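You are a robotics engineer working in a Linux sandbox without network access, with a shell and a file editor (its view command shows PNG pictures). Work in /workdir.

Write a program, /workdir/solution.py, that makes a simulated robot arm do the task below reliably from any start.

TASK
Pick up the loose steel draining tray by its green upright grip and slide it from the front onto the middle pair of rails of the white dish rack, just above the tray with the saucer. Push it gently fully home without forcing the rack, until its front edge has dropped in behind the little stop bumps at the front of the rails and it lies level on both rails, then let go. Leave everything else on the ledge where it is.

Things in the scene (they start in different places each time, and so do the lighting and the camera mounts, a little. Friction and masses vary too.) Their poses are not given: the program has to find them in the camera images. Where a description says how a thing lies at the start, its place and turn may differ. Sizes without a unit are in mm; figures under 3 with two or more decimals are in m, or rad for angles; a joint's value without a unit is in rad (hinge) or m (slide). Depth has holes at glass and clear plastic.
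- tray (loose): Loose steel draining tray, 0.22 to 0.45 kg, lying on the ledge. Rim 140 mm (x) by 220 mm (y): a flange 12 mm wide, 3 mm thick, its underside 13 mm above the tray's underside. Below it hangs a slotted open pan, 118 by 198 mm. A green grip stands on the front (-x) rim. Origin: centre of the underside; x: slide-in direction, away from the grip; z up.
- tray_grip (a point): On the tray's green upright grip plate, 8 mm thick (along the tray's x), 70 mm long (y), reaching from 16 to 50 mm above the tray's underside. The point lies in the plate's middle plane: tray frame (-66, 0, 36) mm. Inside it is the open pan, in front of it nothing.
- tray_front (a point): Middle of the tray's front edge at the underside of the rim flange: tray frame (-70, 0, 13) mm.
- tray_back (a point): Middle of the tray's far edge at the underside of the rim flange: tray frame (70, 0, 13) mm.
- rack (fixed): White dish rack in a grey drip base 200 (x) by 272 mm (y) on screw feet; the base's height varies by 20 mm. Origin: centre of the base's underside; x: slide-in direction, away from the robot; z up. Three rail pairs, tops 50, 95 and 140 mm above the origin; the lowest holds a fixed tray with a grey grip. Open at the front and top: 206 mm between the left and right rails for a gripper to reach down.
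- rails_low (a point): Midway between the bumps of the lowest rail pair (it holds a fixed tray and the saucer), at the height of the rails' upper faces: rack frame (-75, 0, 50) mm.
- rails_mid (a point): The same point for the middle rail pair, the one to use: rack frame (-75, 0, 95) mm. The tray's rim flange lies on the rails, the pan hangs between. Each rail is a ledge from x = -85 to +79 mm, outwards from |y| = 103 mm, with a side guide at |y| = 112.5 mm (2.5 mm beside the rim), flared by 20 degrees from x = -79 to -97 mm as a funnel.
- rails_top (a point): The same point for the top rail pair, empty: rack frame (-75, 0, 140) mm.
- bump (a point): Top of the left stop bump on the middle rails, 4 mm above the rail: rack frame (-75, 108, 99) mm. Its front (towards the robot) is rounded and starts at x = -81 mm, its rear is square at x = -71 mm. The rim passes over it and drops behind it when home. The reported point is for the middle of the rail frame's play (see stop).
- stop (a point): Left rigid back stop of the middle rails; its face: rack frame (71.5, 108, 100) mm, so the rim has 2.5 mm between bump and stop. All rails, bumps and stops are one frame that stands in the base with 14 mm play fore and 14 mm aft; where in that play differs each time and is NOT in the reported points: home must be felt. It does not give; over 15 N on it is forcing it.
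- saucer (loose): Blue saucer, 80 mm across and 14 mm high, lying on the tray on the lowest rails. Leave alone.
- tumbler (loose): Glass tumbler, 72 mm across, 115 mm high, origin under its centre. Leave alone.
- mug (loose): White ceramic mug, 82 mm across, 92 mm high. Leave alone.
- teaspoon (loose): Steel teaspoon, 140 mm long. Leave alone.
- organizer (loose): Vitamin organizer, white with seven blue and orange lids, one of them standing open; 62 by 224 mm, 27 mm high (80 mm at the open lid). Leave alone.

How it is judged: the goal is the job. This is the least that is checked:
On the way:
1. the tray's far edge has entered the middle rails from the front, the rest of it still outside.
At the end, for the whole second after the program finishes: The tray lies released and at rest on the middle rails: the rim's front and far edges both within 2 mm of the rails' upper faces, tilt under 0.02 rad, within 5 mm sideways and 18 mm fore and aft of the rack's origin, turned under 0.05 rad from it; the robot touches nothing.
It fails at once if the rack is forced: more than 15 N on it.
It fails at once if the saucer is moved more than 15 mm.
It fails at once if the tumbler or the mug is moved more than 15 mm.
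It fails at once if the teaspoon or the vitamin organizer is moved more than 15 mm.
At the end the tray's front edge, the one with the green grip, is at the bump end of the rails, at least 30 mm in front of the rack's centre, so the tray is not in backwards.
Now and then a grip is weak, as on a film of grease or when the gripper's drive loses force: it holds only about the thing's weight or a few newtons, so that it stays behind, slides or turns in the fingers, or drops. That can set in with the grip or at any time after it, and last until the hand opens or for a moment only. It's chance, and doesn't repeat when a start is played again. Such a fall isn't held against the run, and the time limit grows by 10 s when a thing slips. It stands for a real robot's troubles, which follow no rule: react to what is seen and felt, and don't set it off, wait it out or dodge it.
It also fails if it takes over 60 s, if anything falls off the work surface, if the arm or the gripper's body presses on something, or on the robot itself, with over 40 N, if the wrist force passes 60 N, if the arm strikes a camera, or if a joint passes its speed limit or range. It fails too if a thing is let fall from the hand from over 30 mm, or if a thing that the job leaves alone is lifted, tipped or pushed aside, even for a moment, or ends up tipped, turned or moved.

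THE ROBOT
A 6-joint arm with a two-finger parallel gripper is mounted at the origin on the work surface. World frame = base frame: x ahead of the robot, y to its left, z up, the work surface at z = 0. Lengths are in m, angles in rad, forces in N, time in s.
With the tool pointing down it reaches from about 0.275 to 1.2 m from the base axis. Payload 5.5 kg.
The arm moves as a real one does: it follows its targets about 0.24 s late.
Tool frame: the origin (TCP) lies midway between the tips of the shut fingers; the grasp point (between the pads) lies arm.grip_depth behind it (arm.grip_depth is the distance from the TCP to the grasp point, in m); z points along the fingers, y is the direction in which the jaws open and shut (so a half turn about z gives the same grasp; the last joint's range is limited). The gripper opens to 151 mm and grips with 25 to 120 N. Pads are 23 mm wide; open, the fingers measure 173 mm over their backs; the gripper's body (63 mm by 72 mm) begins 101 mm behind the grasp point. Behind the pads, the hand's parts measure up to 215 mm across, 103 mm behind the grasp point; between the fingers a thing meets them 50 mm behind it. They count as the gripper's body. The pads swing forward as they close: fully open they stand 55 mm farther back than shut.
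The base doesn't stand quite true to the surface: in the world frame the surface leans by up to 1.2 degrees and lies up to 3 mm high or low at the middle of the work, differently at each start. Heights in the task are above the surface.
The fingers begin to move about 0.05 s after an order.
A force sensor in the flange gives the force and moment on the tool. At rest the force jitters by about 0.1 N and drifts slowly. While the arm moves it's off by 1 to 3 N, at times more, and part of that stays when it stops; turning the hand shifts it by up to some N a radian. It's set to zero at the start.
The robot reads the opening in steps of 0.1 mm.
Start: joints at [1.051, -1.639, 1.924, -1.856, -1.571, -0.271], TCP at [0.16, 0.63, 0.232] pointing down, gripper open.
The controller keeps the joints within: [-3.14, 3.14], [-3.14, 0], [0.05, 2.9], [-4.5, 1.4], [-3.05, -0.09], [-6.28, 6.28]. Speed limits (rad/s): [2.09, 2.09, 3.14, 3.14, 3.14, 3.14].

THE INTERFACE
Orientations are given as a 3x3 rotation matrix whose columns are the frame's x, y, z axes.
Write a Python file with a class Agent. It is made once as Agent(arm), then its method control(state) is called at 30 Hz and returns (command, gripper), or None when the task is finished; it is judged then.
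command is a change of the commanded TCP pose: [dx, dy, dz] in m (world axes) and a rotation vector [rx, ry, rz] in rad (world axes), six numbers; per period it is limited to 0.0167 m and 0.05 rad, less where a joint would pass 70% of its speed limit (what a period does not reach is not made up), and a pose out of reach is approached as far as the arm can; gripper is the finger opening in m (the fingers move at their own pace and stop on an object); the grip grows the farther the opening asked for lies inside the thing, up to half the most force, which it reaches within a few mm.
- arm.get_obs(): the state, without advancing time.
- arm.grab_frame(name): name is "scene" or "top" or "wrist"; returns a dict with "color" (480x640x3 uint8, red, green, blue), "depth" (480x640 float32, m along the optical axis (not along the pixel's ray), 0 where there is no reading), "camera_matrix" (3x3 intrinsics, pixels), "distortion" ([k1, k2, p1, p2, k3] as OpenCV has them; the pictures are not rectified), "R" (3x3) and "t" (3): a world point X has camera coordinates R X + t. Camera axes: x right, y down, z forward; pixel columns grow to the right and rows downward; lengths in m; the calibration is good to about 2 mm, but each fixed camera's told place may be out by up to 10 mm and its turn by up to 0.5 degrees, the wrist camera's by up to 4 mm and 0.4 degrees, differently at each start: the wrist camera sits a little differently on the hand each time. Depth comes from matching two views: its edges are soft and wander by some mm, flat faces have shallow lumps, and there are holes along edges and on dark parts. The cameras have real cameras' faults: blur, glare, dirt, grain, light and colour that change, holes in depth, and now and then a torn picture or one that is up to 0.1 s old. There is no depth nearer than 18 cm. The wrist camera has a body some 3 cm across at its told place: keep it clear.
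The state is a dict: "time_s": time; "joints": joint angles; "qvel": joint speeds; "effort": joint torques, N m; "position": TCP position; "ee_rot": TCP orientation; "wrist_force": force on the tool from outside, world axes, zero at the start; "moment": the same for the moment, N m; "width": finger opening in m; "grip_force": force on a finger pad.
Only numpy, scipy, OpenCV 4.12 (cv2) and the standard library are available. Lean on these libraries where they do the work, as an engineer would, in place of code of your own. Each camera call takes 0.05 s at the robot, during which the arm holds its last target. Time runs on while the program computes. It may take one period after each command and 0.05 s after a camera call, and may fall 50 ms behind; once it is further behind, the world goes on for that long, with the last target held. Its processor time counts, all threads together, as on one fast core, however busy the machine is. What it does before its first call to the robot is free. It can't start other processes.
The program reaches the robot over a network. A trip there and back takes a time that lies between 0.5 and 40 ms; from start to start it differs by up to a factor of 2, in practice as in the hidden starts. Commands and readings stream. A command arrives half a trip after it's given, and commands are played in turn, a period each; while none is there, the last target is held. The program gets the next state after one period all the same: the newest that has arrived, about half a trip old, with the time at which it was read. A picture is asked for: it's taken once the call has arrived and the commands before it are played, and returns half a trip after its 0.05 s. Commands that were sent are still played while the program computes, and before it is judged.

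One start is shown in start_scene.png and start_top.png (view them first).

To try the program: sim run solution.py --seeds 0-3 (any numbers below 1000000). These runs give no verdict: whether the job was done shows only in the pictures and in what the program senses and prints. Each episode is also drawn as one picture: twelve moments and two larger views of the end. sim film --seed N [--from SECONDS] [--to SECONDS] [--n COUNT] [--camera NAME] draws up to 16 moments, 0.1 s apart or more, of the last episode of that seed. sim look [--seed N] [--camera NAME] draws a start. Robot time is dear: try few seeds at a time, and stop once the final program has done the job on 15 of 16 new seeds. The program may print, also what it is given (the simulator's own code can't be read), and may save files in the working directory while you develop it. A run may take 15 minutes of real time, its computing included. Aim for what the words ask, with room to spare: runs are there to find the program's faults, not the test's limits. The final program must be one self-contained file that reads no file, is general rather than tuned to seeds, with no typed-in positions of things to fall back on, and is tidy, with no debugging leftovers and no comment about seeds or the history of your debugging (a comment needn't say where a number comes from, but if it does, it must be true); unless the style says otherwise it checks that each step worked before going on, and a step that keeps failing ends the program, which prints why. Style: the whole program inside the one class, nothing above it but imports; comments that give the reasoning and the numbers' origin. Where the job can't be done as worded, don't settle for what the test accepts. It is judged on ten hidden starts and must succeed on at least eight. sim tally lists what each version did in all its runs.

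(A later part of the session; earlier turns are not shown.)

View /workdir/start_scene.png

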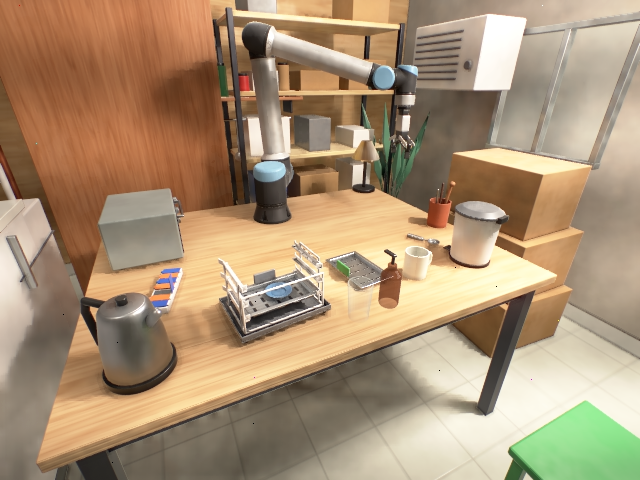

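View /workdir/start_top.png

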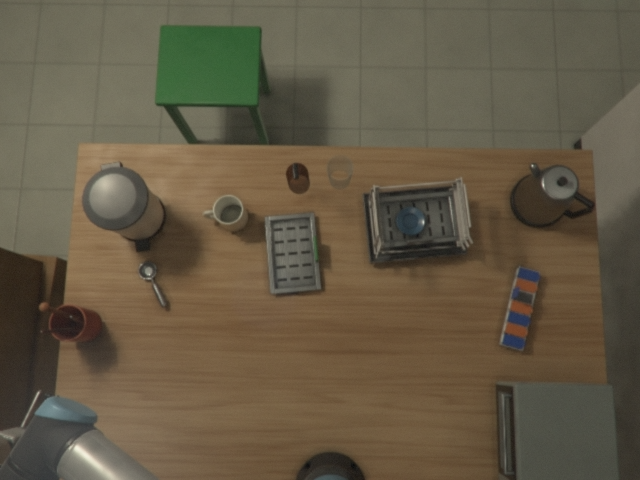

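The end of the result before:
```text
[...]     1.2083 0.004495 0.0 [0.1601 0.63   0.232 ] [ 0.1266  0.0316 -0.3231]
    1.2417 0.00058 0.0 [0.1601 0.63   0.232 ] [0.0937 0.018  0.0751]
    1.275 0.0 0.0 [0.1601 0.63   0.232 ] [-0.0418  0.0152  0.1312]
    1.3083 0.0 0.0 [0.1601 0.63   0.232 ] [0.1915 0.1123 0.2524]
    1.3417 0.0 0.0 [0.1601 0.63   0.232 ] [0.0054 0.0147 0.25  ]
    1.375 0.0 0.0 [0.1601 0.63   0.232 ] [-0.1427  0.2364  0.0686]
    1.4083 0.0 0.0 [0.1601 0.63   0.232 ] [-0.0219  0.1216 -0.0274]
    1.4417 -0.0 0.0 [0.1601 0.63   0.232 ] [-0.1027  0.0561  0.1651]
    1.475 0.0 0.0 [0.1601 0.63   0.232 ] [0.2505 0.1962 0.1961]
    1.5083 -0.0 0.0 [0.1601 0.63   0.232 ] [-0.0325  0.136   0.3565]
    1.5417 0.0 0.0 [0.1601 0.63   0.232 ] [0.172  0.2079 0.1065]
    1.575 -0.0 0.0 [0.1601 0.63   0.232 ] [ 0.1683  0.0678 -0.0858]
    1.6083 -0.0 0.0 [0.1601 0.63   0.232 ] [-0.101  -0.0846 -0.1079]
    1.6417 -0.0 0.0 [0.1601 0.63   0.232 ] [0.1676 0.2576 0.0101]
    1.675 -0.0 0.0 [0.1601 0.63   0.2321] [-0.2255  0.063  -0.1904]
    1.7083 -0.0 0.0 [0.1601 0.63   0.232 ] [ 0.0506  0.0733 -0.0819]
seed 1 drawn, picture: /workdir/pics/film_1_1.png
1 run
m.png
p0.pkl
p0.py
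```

```bash
cd /workdir; cat > dev/u.py <<'E'
import numpy as np,cv2,pickle
np.set_printoptions(precision=4,suppress=True,linewidth=160)
def cloud(f):
    v,u=np.mgrid[:480,:640]
    n=cv2.undistortPoints(np.c_[u.ravel(),v.ravel()].astype(np.float32)[:,None],f['camera_matrix'],f['distortion']).reshape(480,640,2)
    P=np.dstack([n,np.ones((480,640))])*f['depth'][...,None]
    return (P-f['t'])@f['R']
def zimg(f,lo=-.02,hi=.2):
    z=cloud(f)[...,2]
    im=cv2.applyColorMap(np.clip((z-lo)/(hi-lo)*255,0,255).astype(np.uint8),cv2.COLORMAP_TURBO)
    im[f['depth']==0]=0
    return im
def col(f): return f['color'][...,::-1].copy()
E
cd dev; python3 -c "
from u import *
D=pickle.load(open('p0.pkl','rb'))
cv2.imwrite('m.png',np.vstack([np.hstack([col(D[k]),zimg(D[k])]) for k in ['top','scene','w2']]))
P=cloud(D['top'])
for p in [(258,297),(372,228),(372,262),(248,208),(100,195),(560,420),(556,172),(318,150),(70,325)]: print(p,P[p[1],p[0]])
"
```

View /workdir/dev/m.png

```text
(258, 297) [0.4935 0.2317 0.0147]
(372, 228) [ 0.6708 -0.0868  0.0672]
(372, 262) [ 0.5848 -0.0869  0.0161]
(248, 208) [0.7474 0.2605 0.0155]
(100, 195) [0.7368 0.6003 0.2219]
(560, 420) [ 0.167  -0.5122  0.1987]
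(556, 172) [ 0.7771 -0.5502  0.2035]
(318, 150) [0.3253 0.0066 1.6863]
(70, 325) [0.423  0.7238 0.0744]
```

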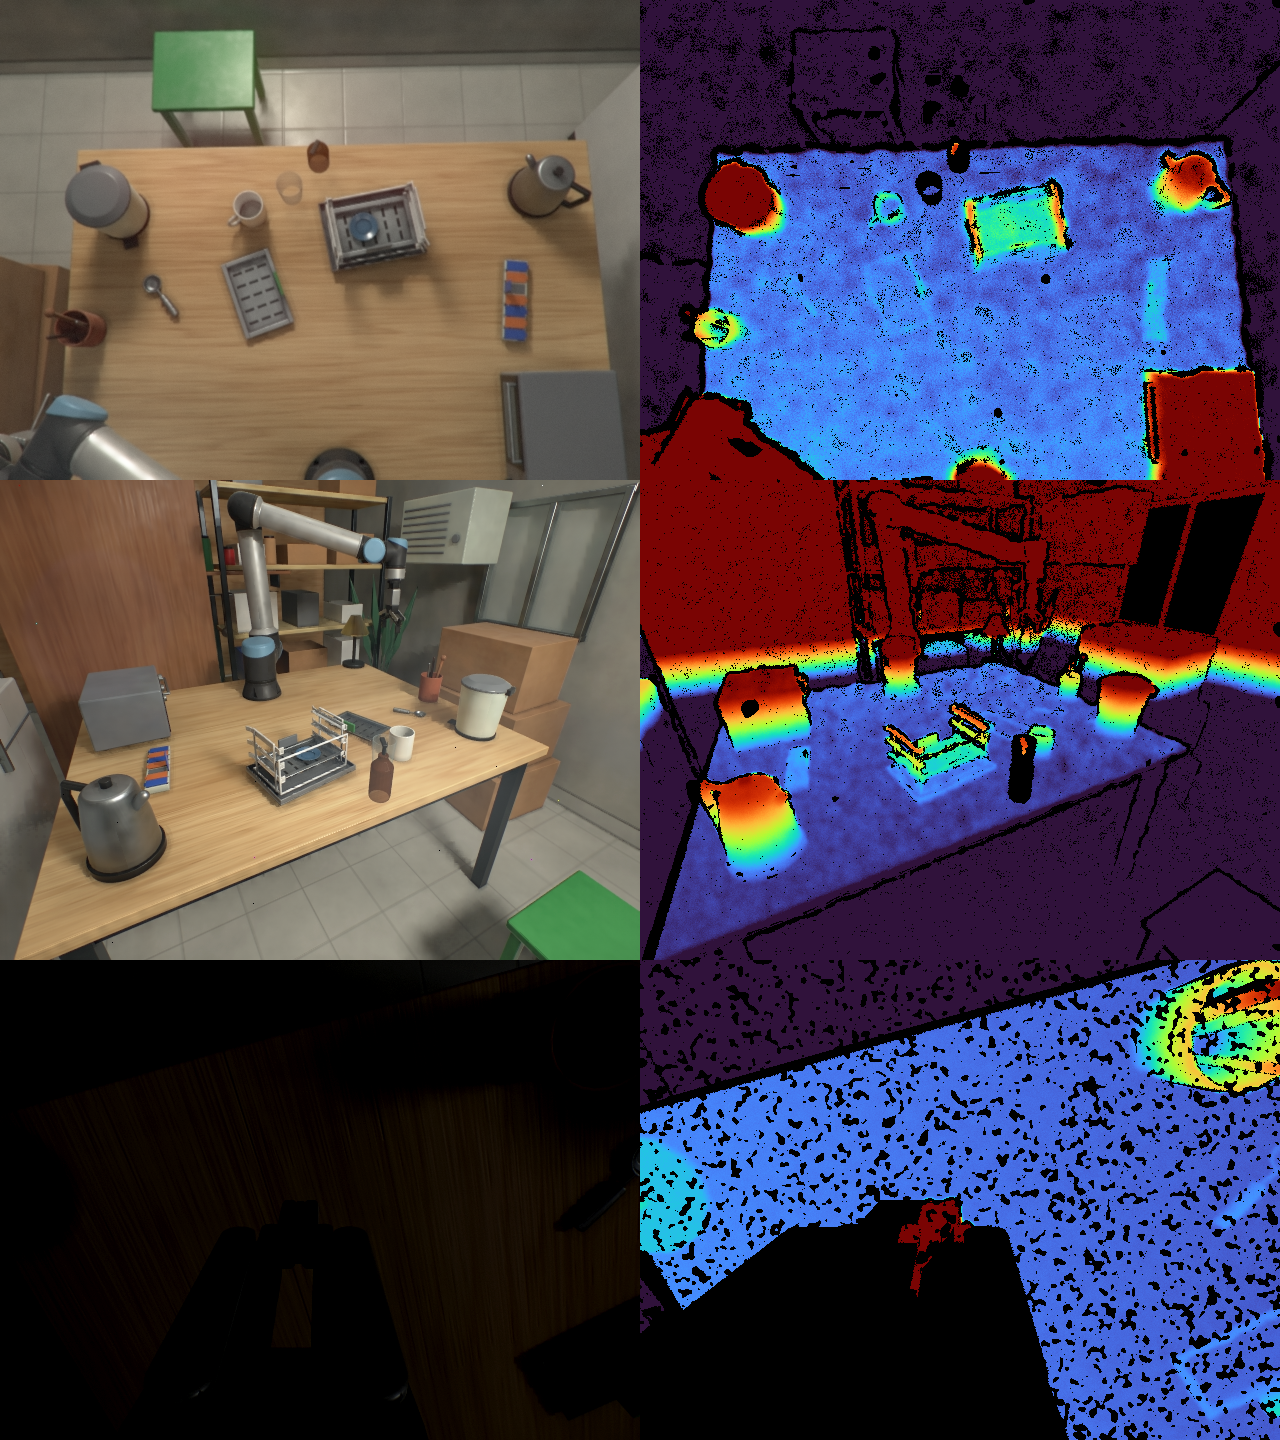

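```bash
cd /workdir; for s in 2 3 4 5 6 7 8 9 11; do sim look --seed $s --camera wrist; done >/dev/null; python3 -c "
import cv2,numpy as np
I=[cv2.imread(f'pics/look_{i}.png') for i in range(14,23)]
cv2.imwrite('dev/m.png',np.vstack([np.hstack(I[i*3:i*3+3]) for i in range(3)]))"
```

View /workdir/dev/m.png

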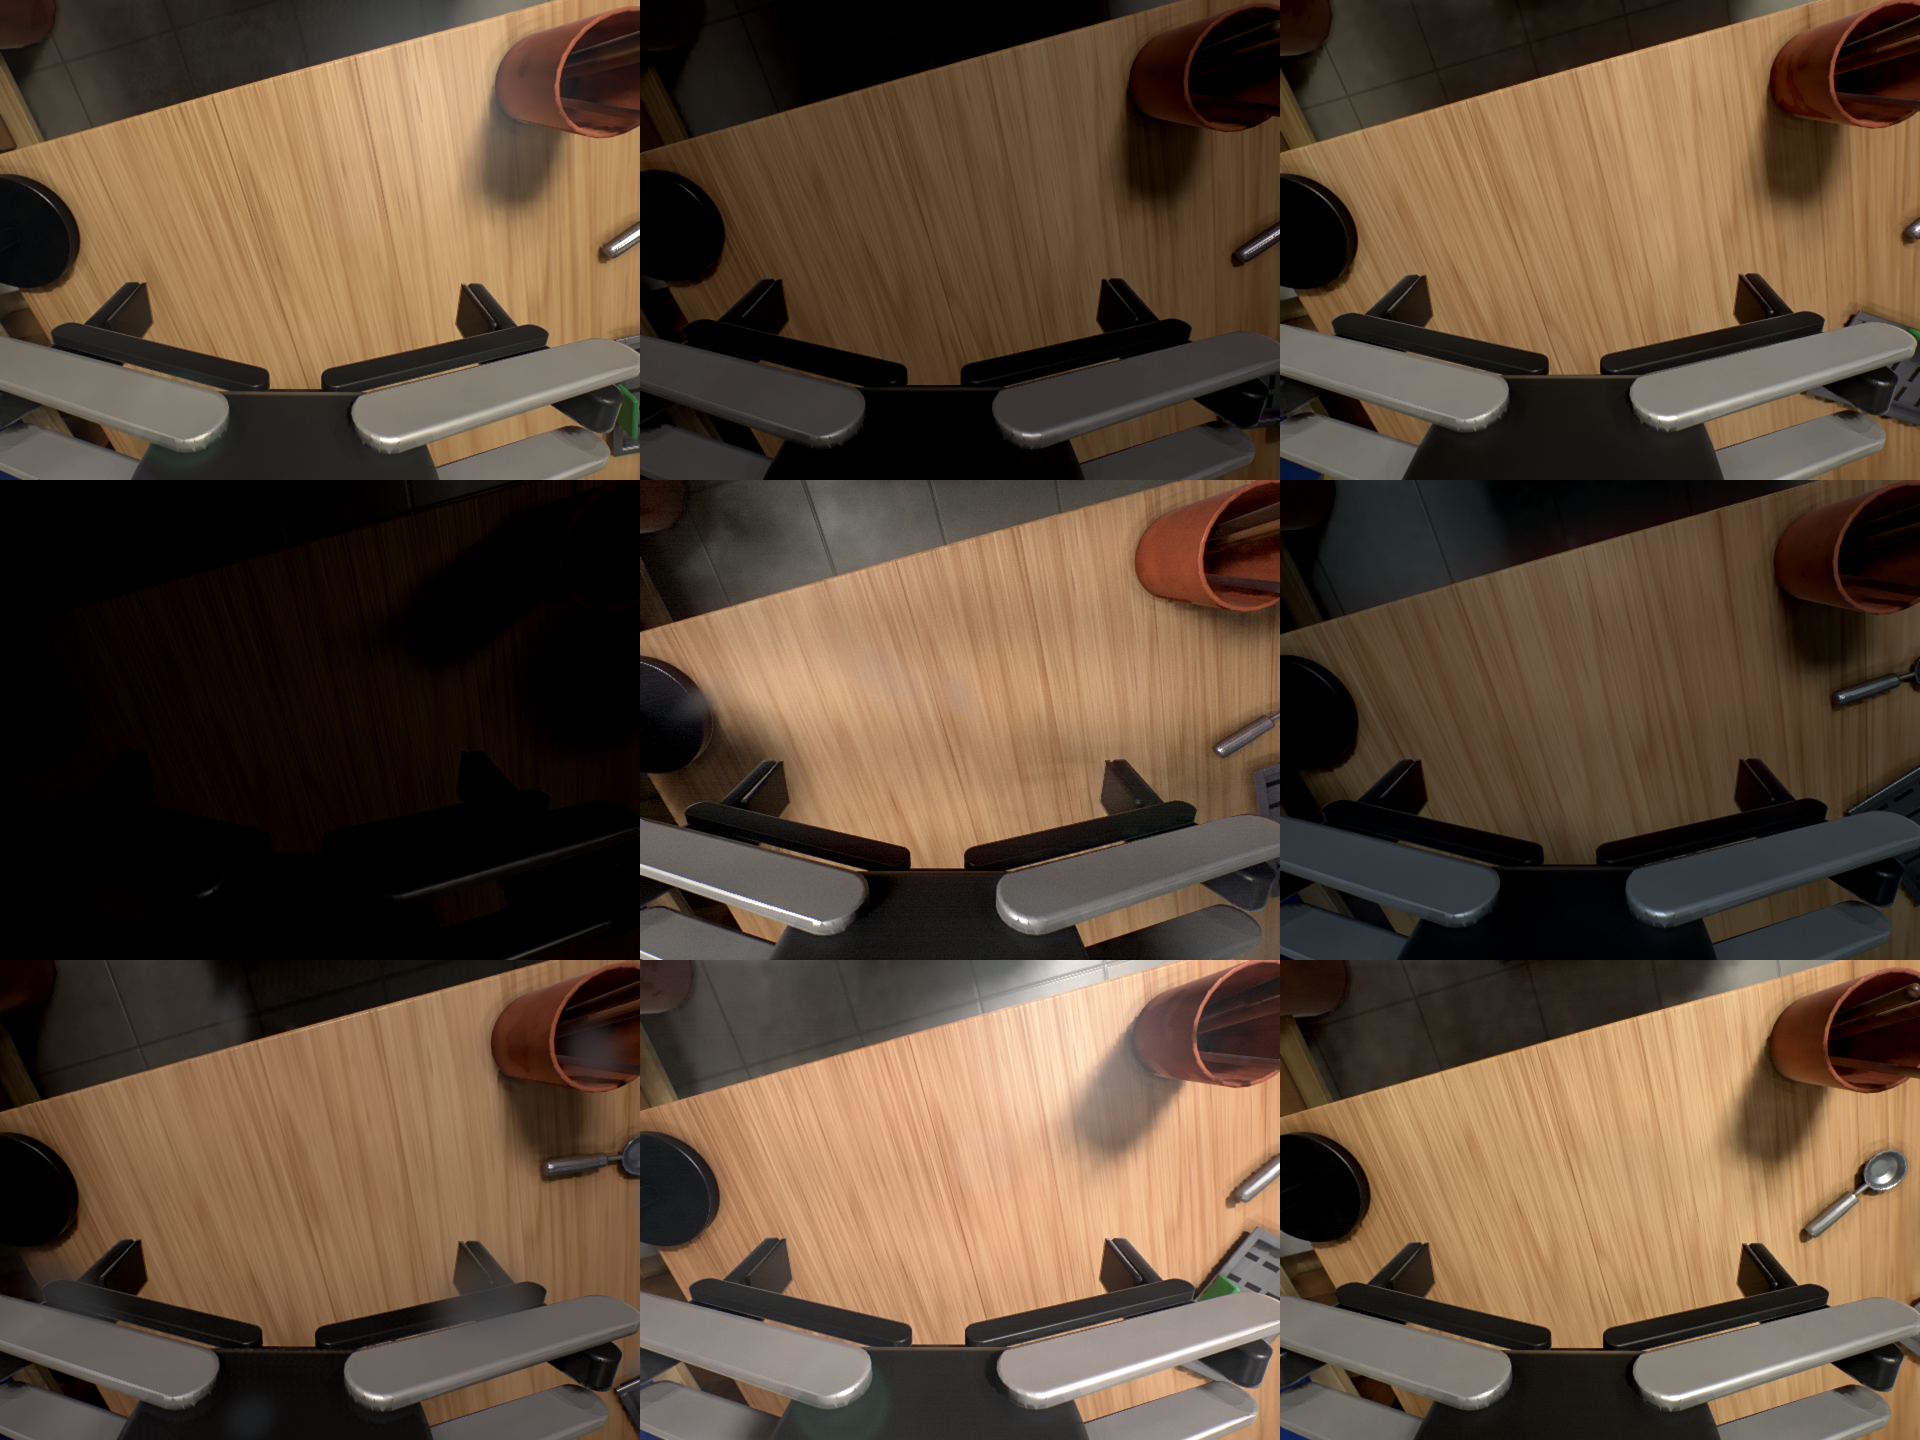

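```bash
cd /workdir; cat > dev/p1.py <<'E'
import numpy as np, pickle, time, cv2, glob
from scipy.spatial.transform import Rotation as Rot
class Agent:
    def __init__(s,arm):
        s.arm=arm; s.g=s.run(); s.w=0.15
    def control(s,st):
        s.st=st
        return next(s.g,None)
    def cloud(s,f):
        v,u=np.mgrid[:480,:640]
        n=cv2.undistortPoints(np.c_[u.ravel(),v.ravel()].astype(np.float32)[:,None],f['camera_matrix'],f['distortion']).reshape(480,640,2)
        P=np.dstack([n,np.ones((480,640))])*f['depth'][...,None]
        return (P-f['t'])@f['R']
    def down(s,yaw):
        c,n=np.cos(yaw),np.sin(yaw)
        return np.array([[c,n,0],[n,-c,0],[0,0,-1.]])
    def move(s,p,R,settle=14):
        d=p-s.p; r=Rot.from_matrix(R@s.R.T).as_rotvec()
        n=int(30*max(1.5*np.linalg.norm(d)/.35,1.5*np.linalg.norm(r)/1.3,.6))
        u=np.linspace(0,1,n+1);u=np.diff(u*u*(3-2*u))
        for k in u: yield np.r_[d*k,r*k],s.w
        s.p=p;s.R=R
        for i in range(settle): yield np.zeros(6),s.w
        print(s.st['time_s'],'err',(s.st['position']-p)*1e3,s.st['wrist_force'],s.st['moment'])
    def coarse(s,f):
        P=s.cloud(f);ok=(f['depth']>0)&(abs(P[...,2])<.05)
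        Q=P[ok][::7];k=np.ones(len(Q),bool);A=np.c_[Q[:,:2],np.ones(len(Q))]
        for t in(.02,.01,.006):
            c=np.linalg.lstsq(A[k],Q[k,2],rcond=None)[0];k=abs(A@c-Q[:,2])<t
        h=P[...,2]-P[...,:2]@c[:2]-c[2]
        C=cv2.GaussianBlur(f['color'].astype(np.float32),(0,0),1)+5
        ok=f['depth']>0
        m=cv2.morphologyEx((ok&(h>.03)&(h<.2)).astype(np.uint8),cv2.MORPH_CLOSE,np.ones((5,5)))
        n,L=cv2.connectedComponents(m);best=[]
        for i in range(1,n):
            q=P[(L==i)&ok][:,:2].astype(np.float32)
            if len(q)<1500: continue
            ce,sz,a=cv2.minAreaRect(q);a=np.radians(a)
            if sz[0]>sz[1]: a+=np.pi/2;sz=sz[::-1]
            best.append((abs(sz[0]-.2)+abs(sz[1]-.27)+abs(np.median(h[(L==i)&ok])-.06),ce,(a+np.pi/2)%np.pi-np.pi/2))
        rack=min(best)
        rb=np.log(C[...,0]/C[...,2]);low=ok&(abs(h)<.03)
        m=(low&(rb<np.median(rb[low])*.55)).astype(np.uint8)
        m=cv2.morphologyEx(cv2.morphologyEx(m,cv2.MORPH_CLOSE,np.ones((5,5))),cv2.MORPH_OPEN,np.ones((9,9)))
        n,L=cv2.connectedComponents(m);best=[]
        for i in range(1,n):
            q=P[(L==i)&ok][:,:2].astype(np.float32)
            if len(q)<1500: continue
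            ce,sz,a=cv2.minAreaRect(q);a=np.radians(a)
            if sz[0]>sz[1]: a+=np.pi/2;sz=sz[::-1]
            best.append((abs(sz[0]-.14)+abs(sz[1]-.22),ce,a))
        e,ce,a=min(best)
        g=np.log(C[...,1]**2/C[...,0]/C[...,2])*(ok&(np.linalg.norm(P[...,:2]-ce,axis=2)<.09))
        gp=P.reshape(-1,3)[g.argmax()]
        if (gp[:2]-ce)@[np.cos(a),np.sin(a)]>0:a+=np.pi
        print(c,rack,(e,ce,a))
        return rack[1:],(ce,a)
    def run(s):
        np.set_printoptions(precision=4,suppress=True)
        s.p=s.st['position'].copy();s.R=s.st['ee_rot'].copy()
        D={n:s.arm.grab_frame(n) for n in['top','scene']}
        (rc,ra),(tc,ta)=s.coarse(D['top']);D['coarse']=(rc,ra,tc,ta)
        def at(c,a,x,y,z): return np.array([c[0]+x*np.cos(a)-y*np.sin(a),c[1]+x*np.sin(a)+y*np.cos(a),z])
        for nm,c,a,x,y,z,dy in[('r0',rc,ra,-.15,-.03,.23,np.pi/2),('r1',rc,ra,-.03,-.09,.22,np.pi/2),('r2',rc,ra,-.12,0,.17,np.pi),('t0',tc,ta,-.0,0,.2,np.pi/2),('t1',tc,ta,-.066,0,.08,np.pi/2)]:
            if nm=='t1': s.w=.026
            yield from s.move(at(c,a,x,y,z),s.down(a+dy))
            D[nm]=s.arm.grab_frame('wrist');D[nm]['st']=s.st
            D[nm+'b']=s.arm.grab_frame('wrist')
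        pickle.dump(D,open('/workdir/dev/v%d.pkl'%len(glob.glob('/workdir/dev/v*.pkl')),'wb'))
E
cd dev; python3 -c "
from u import *
import p1
p1.Agent(None).coarse(pickle.load(open('p0.pkl','rb'))['top'])" && cd .. && sim run dev/p1.py --seeds 2 && sim run dev/p1.py --seeds 1; cd dev;  python3 -c "
from u import *
for i in (0,1):
  D=pickle.load(open(f'v{i}.pkl','rb'))
  cv2.imwrite(f'm{i}.png',np.vstack([np.hstack([col(D[k]),zimg(D[k],-.02,.2 if k[0]=='r' else .06),zimg(D[k+'b'],-.02,.2 if k[0]=='r' else .06)]) for k in ['r0','r1','r2','t0','t1']]))"
```

View /workdir/dev/m0.png

View /workdir/dev/m1.png

```text
[-0.0206  0.0065  0.0212] (np.float64(0.03501189684890845), (0.6910179853439331, -0.10151080787181854), np.float64(0.20190734166251878)) (0.0061694675683975075, (0.5059835910797119, 0.2358572632074356), np.float64(1.9039535846850923))
seed 2: ran (13.42 s, 0.08 s of it while the program computed)
  peaks (forces smoothed over 0.04 s; joint_speed as a share of its limit): {'wrist_N': 1.88, 'joint_speed': 0.57}
  printed:
    [0.0068 0.0154 0.0055] (np.float64(0.06578790345886008), (0.7019751071929932, -0.20501501858234406), np.float64(-0.1428714019478079)) (0.004601968526840222, (0.5818242430686951, 0.22118663787841797), np.float64(0.007466073807942218))
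    4.6667 err [-0.1906  0.473   0.0217] [0.4045 0.3075 0.5283] [-0.0073 -0.0329  0.0054]
    5.9 err [-1.6896  1.1299  0.1967] [-0.3432  0.1381  0.233 ] [-0.0228 -0.0518  0.0046]
    8.3333 err [ 0.2076 -0.2395  0.1592] [-0.6685  0.8722 -0.4362] [-0.0071 -0.0167  0.0186]
    10.7083 err [ 0.0522 -1.0646 -0.0693] [ 1.2534  0.44   -0.1306] [0.0299 0.0011 0.0043]
    11.9417 err [0.9812 0.0179 1.6841] [ 0.3521 -0.4345  0.3221] [ 0.0031  0.0072 -0.0039]
seed 2 drawn, picture: /workdir/pics/film_2_2.png
1 run
seed 1: ran (12.92 s, 0.06 s of it while the program computed)
  peaks (forces smoothed over 0.04 s; joint_speed as a share of its limit): {'wrist_N': 1.87, 'joint_speed': 0.41}
  printed:
    [-0.0206  0.0065  0.0212] (np.float64(0.03501189684890845), (0.6910179853439331, -0.10151080787181854), np.float64(0.20190734166251878)) (0.0061694675683975075, (0.5059835910797119, 0.2358572632074356), np.float64(1.9039535846850923))
    4.425 err [-0.2207  0.4432 -0.0065] [ 0.4896  1.2957 -0.2796] [ 0.0027 -0.0168 -0.0152]
    5.6417 err [-1.8828  0.4464  0.1773] [ 0.7562  1.4474 -0.2539] [ 0.0101 -0.0513  0.0033]
    8.0583 err [ 0.2337 -0.1659  0.1292] [-0.1335  5.4237  0.708 ] [ 0.031   0.0028 -0.0858]
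    10.2417 err [ 0.2354 -1.0411 -0.0857] [-0.1125  5.4008  0.1004] [ 0.0509  0.0024 -0.0852]
    11.4583 err [-0.2819  0.8694  1.581 ] [-0.4606  5.5904  0.4241] [ 0.0246 -0.     -0.0956]
seed 1 drawn, picture: /workdir/pics/film_3_1.png
1 run
```

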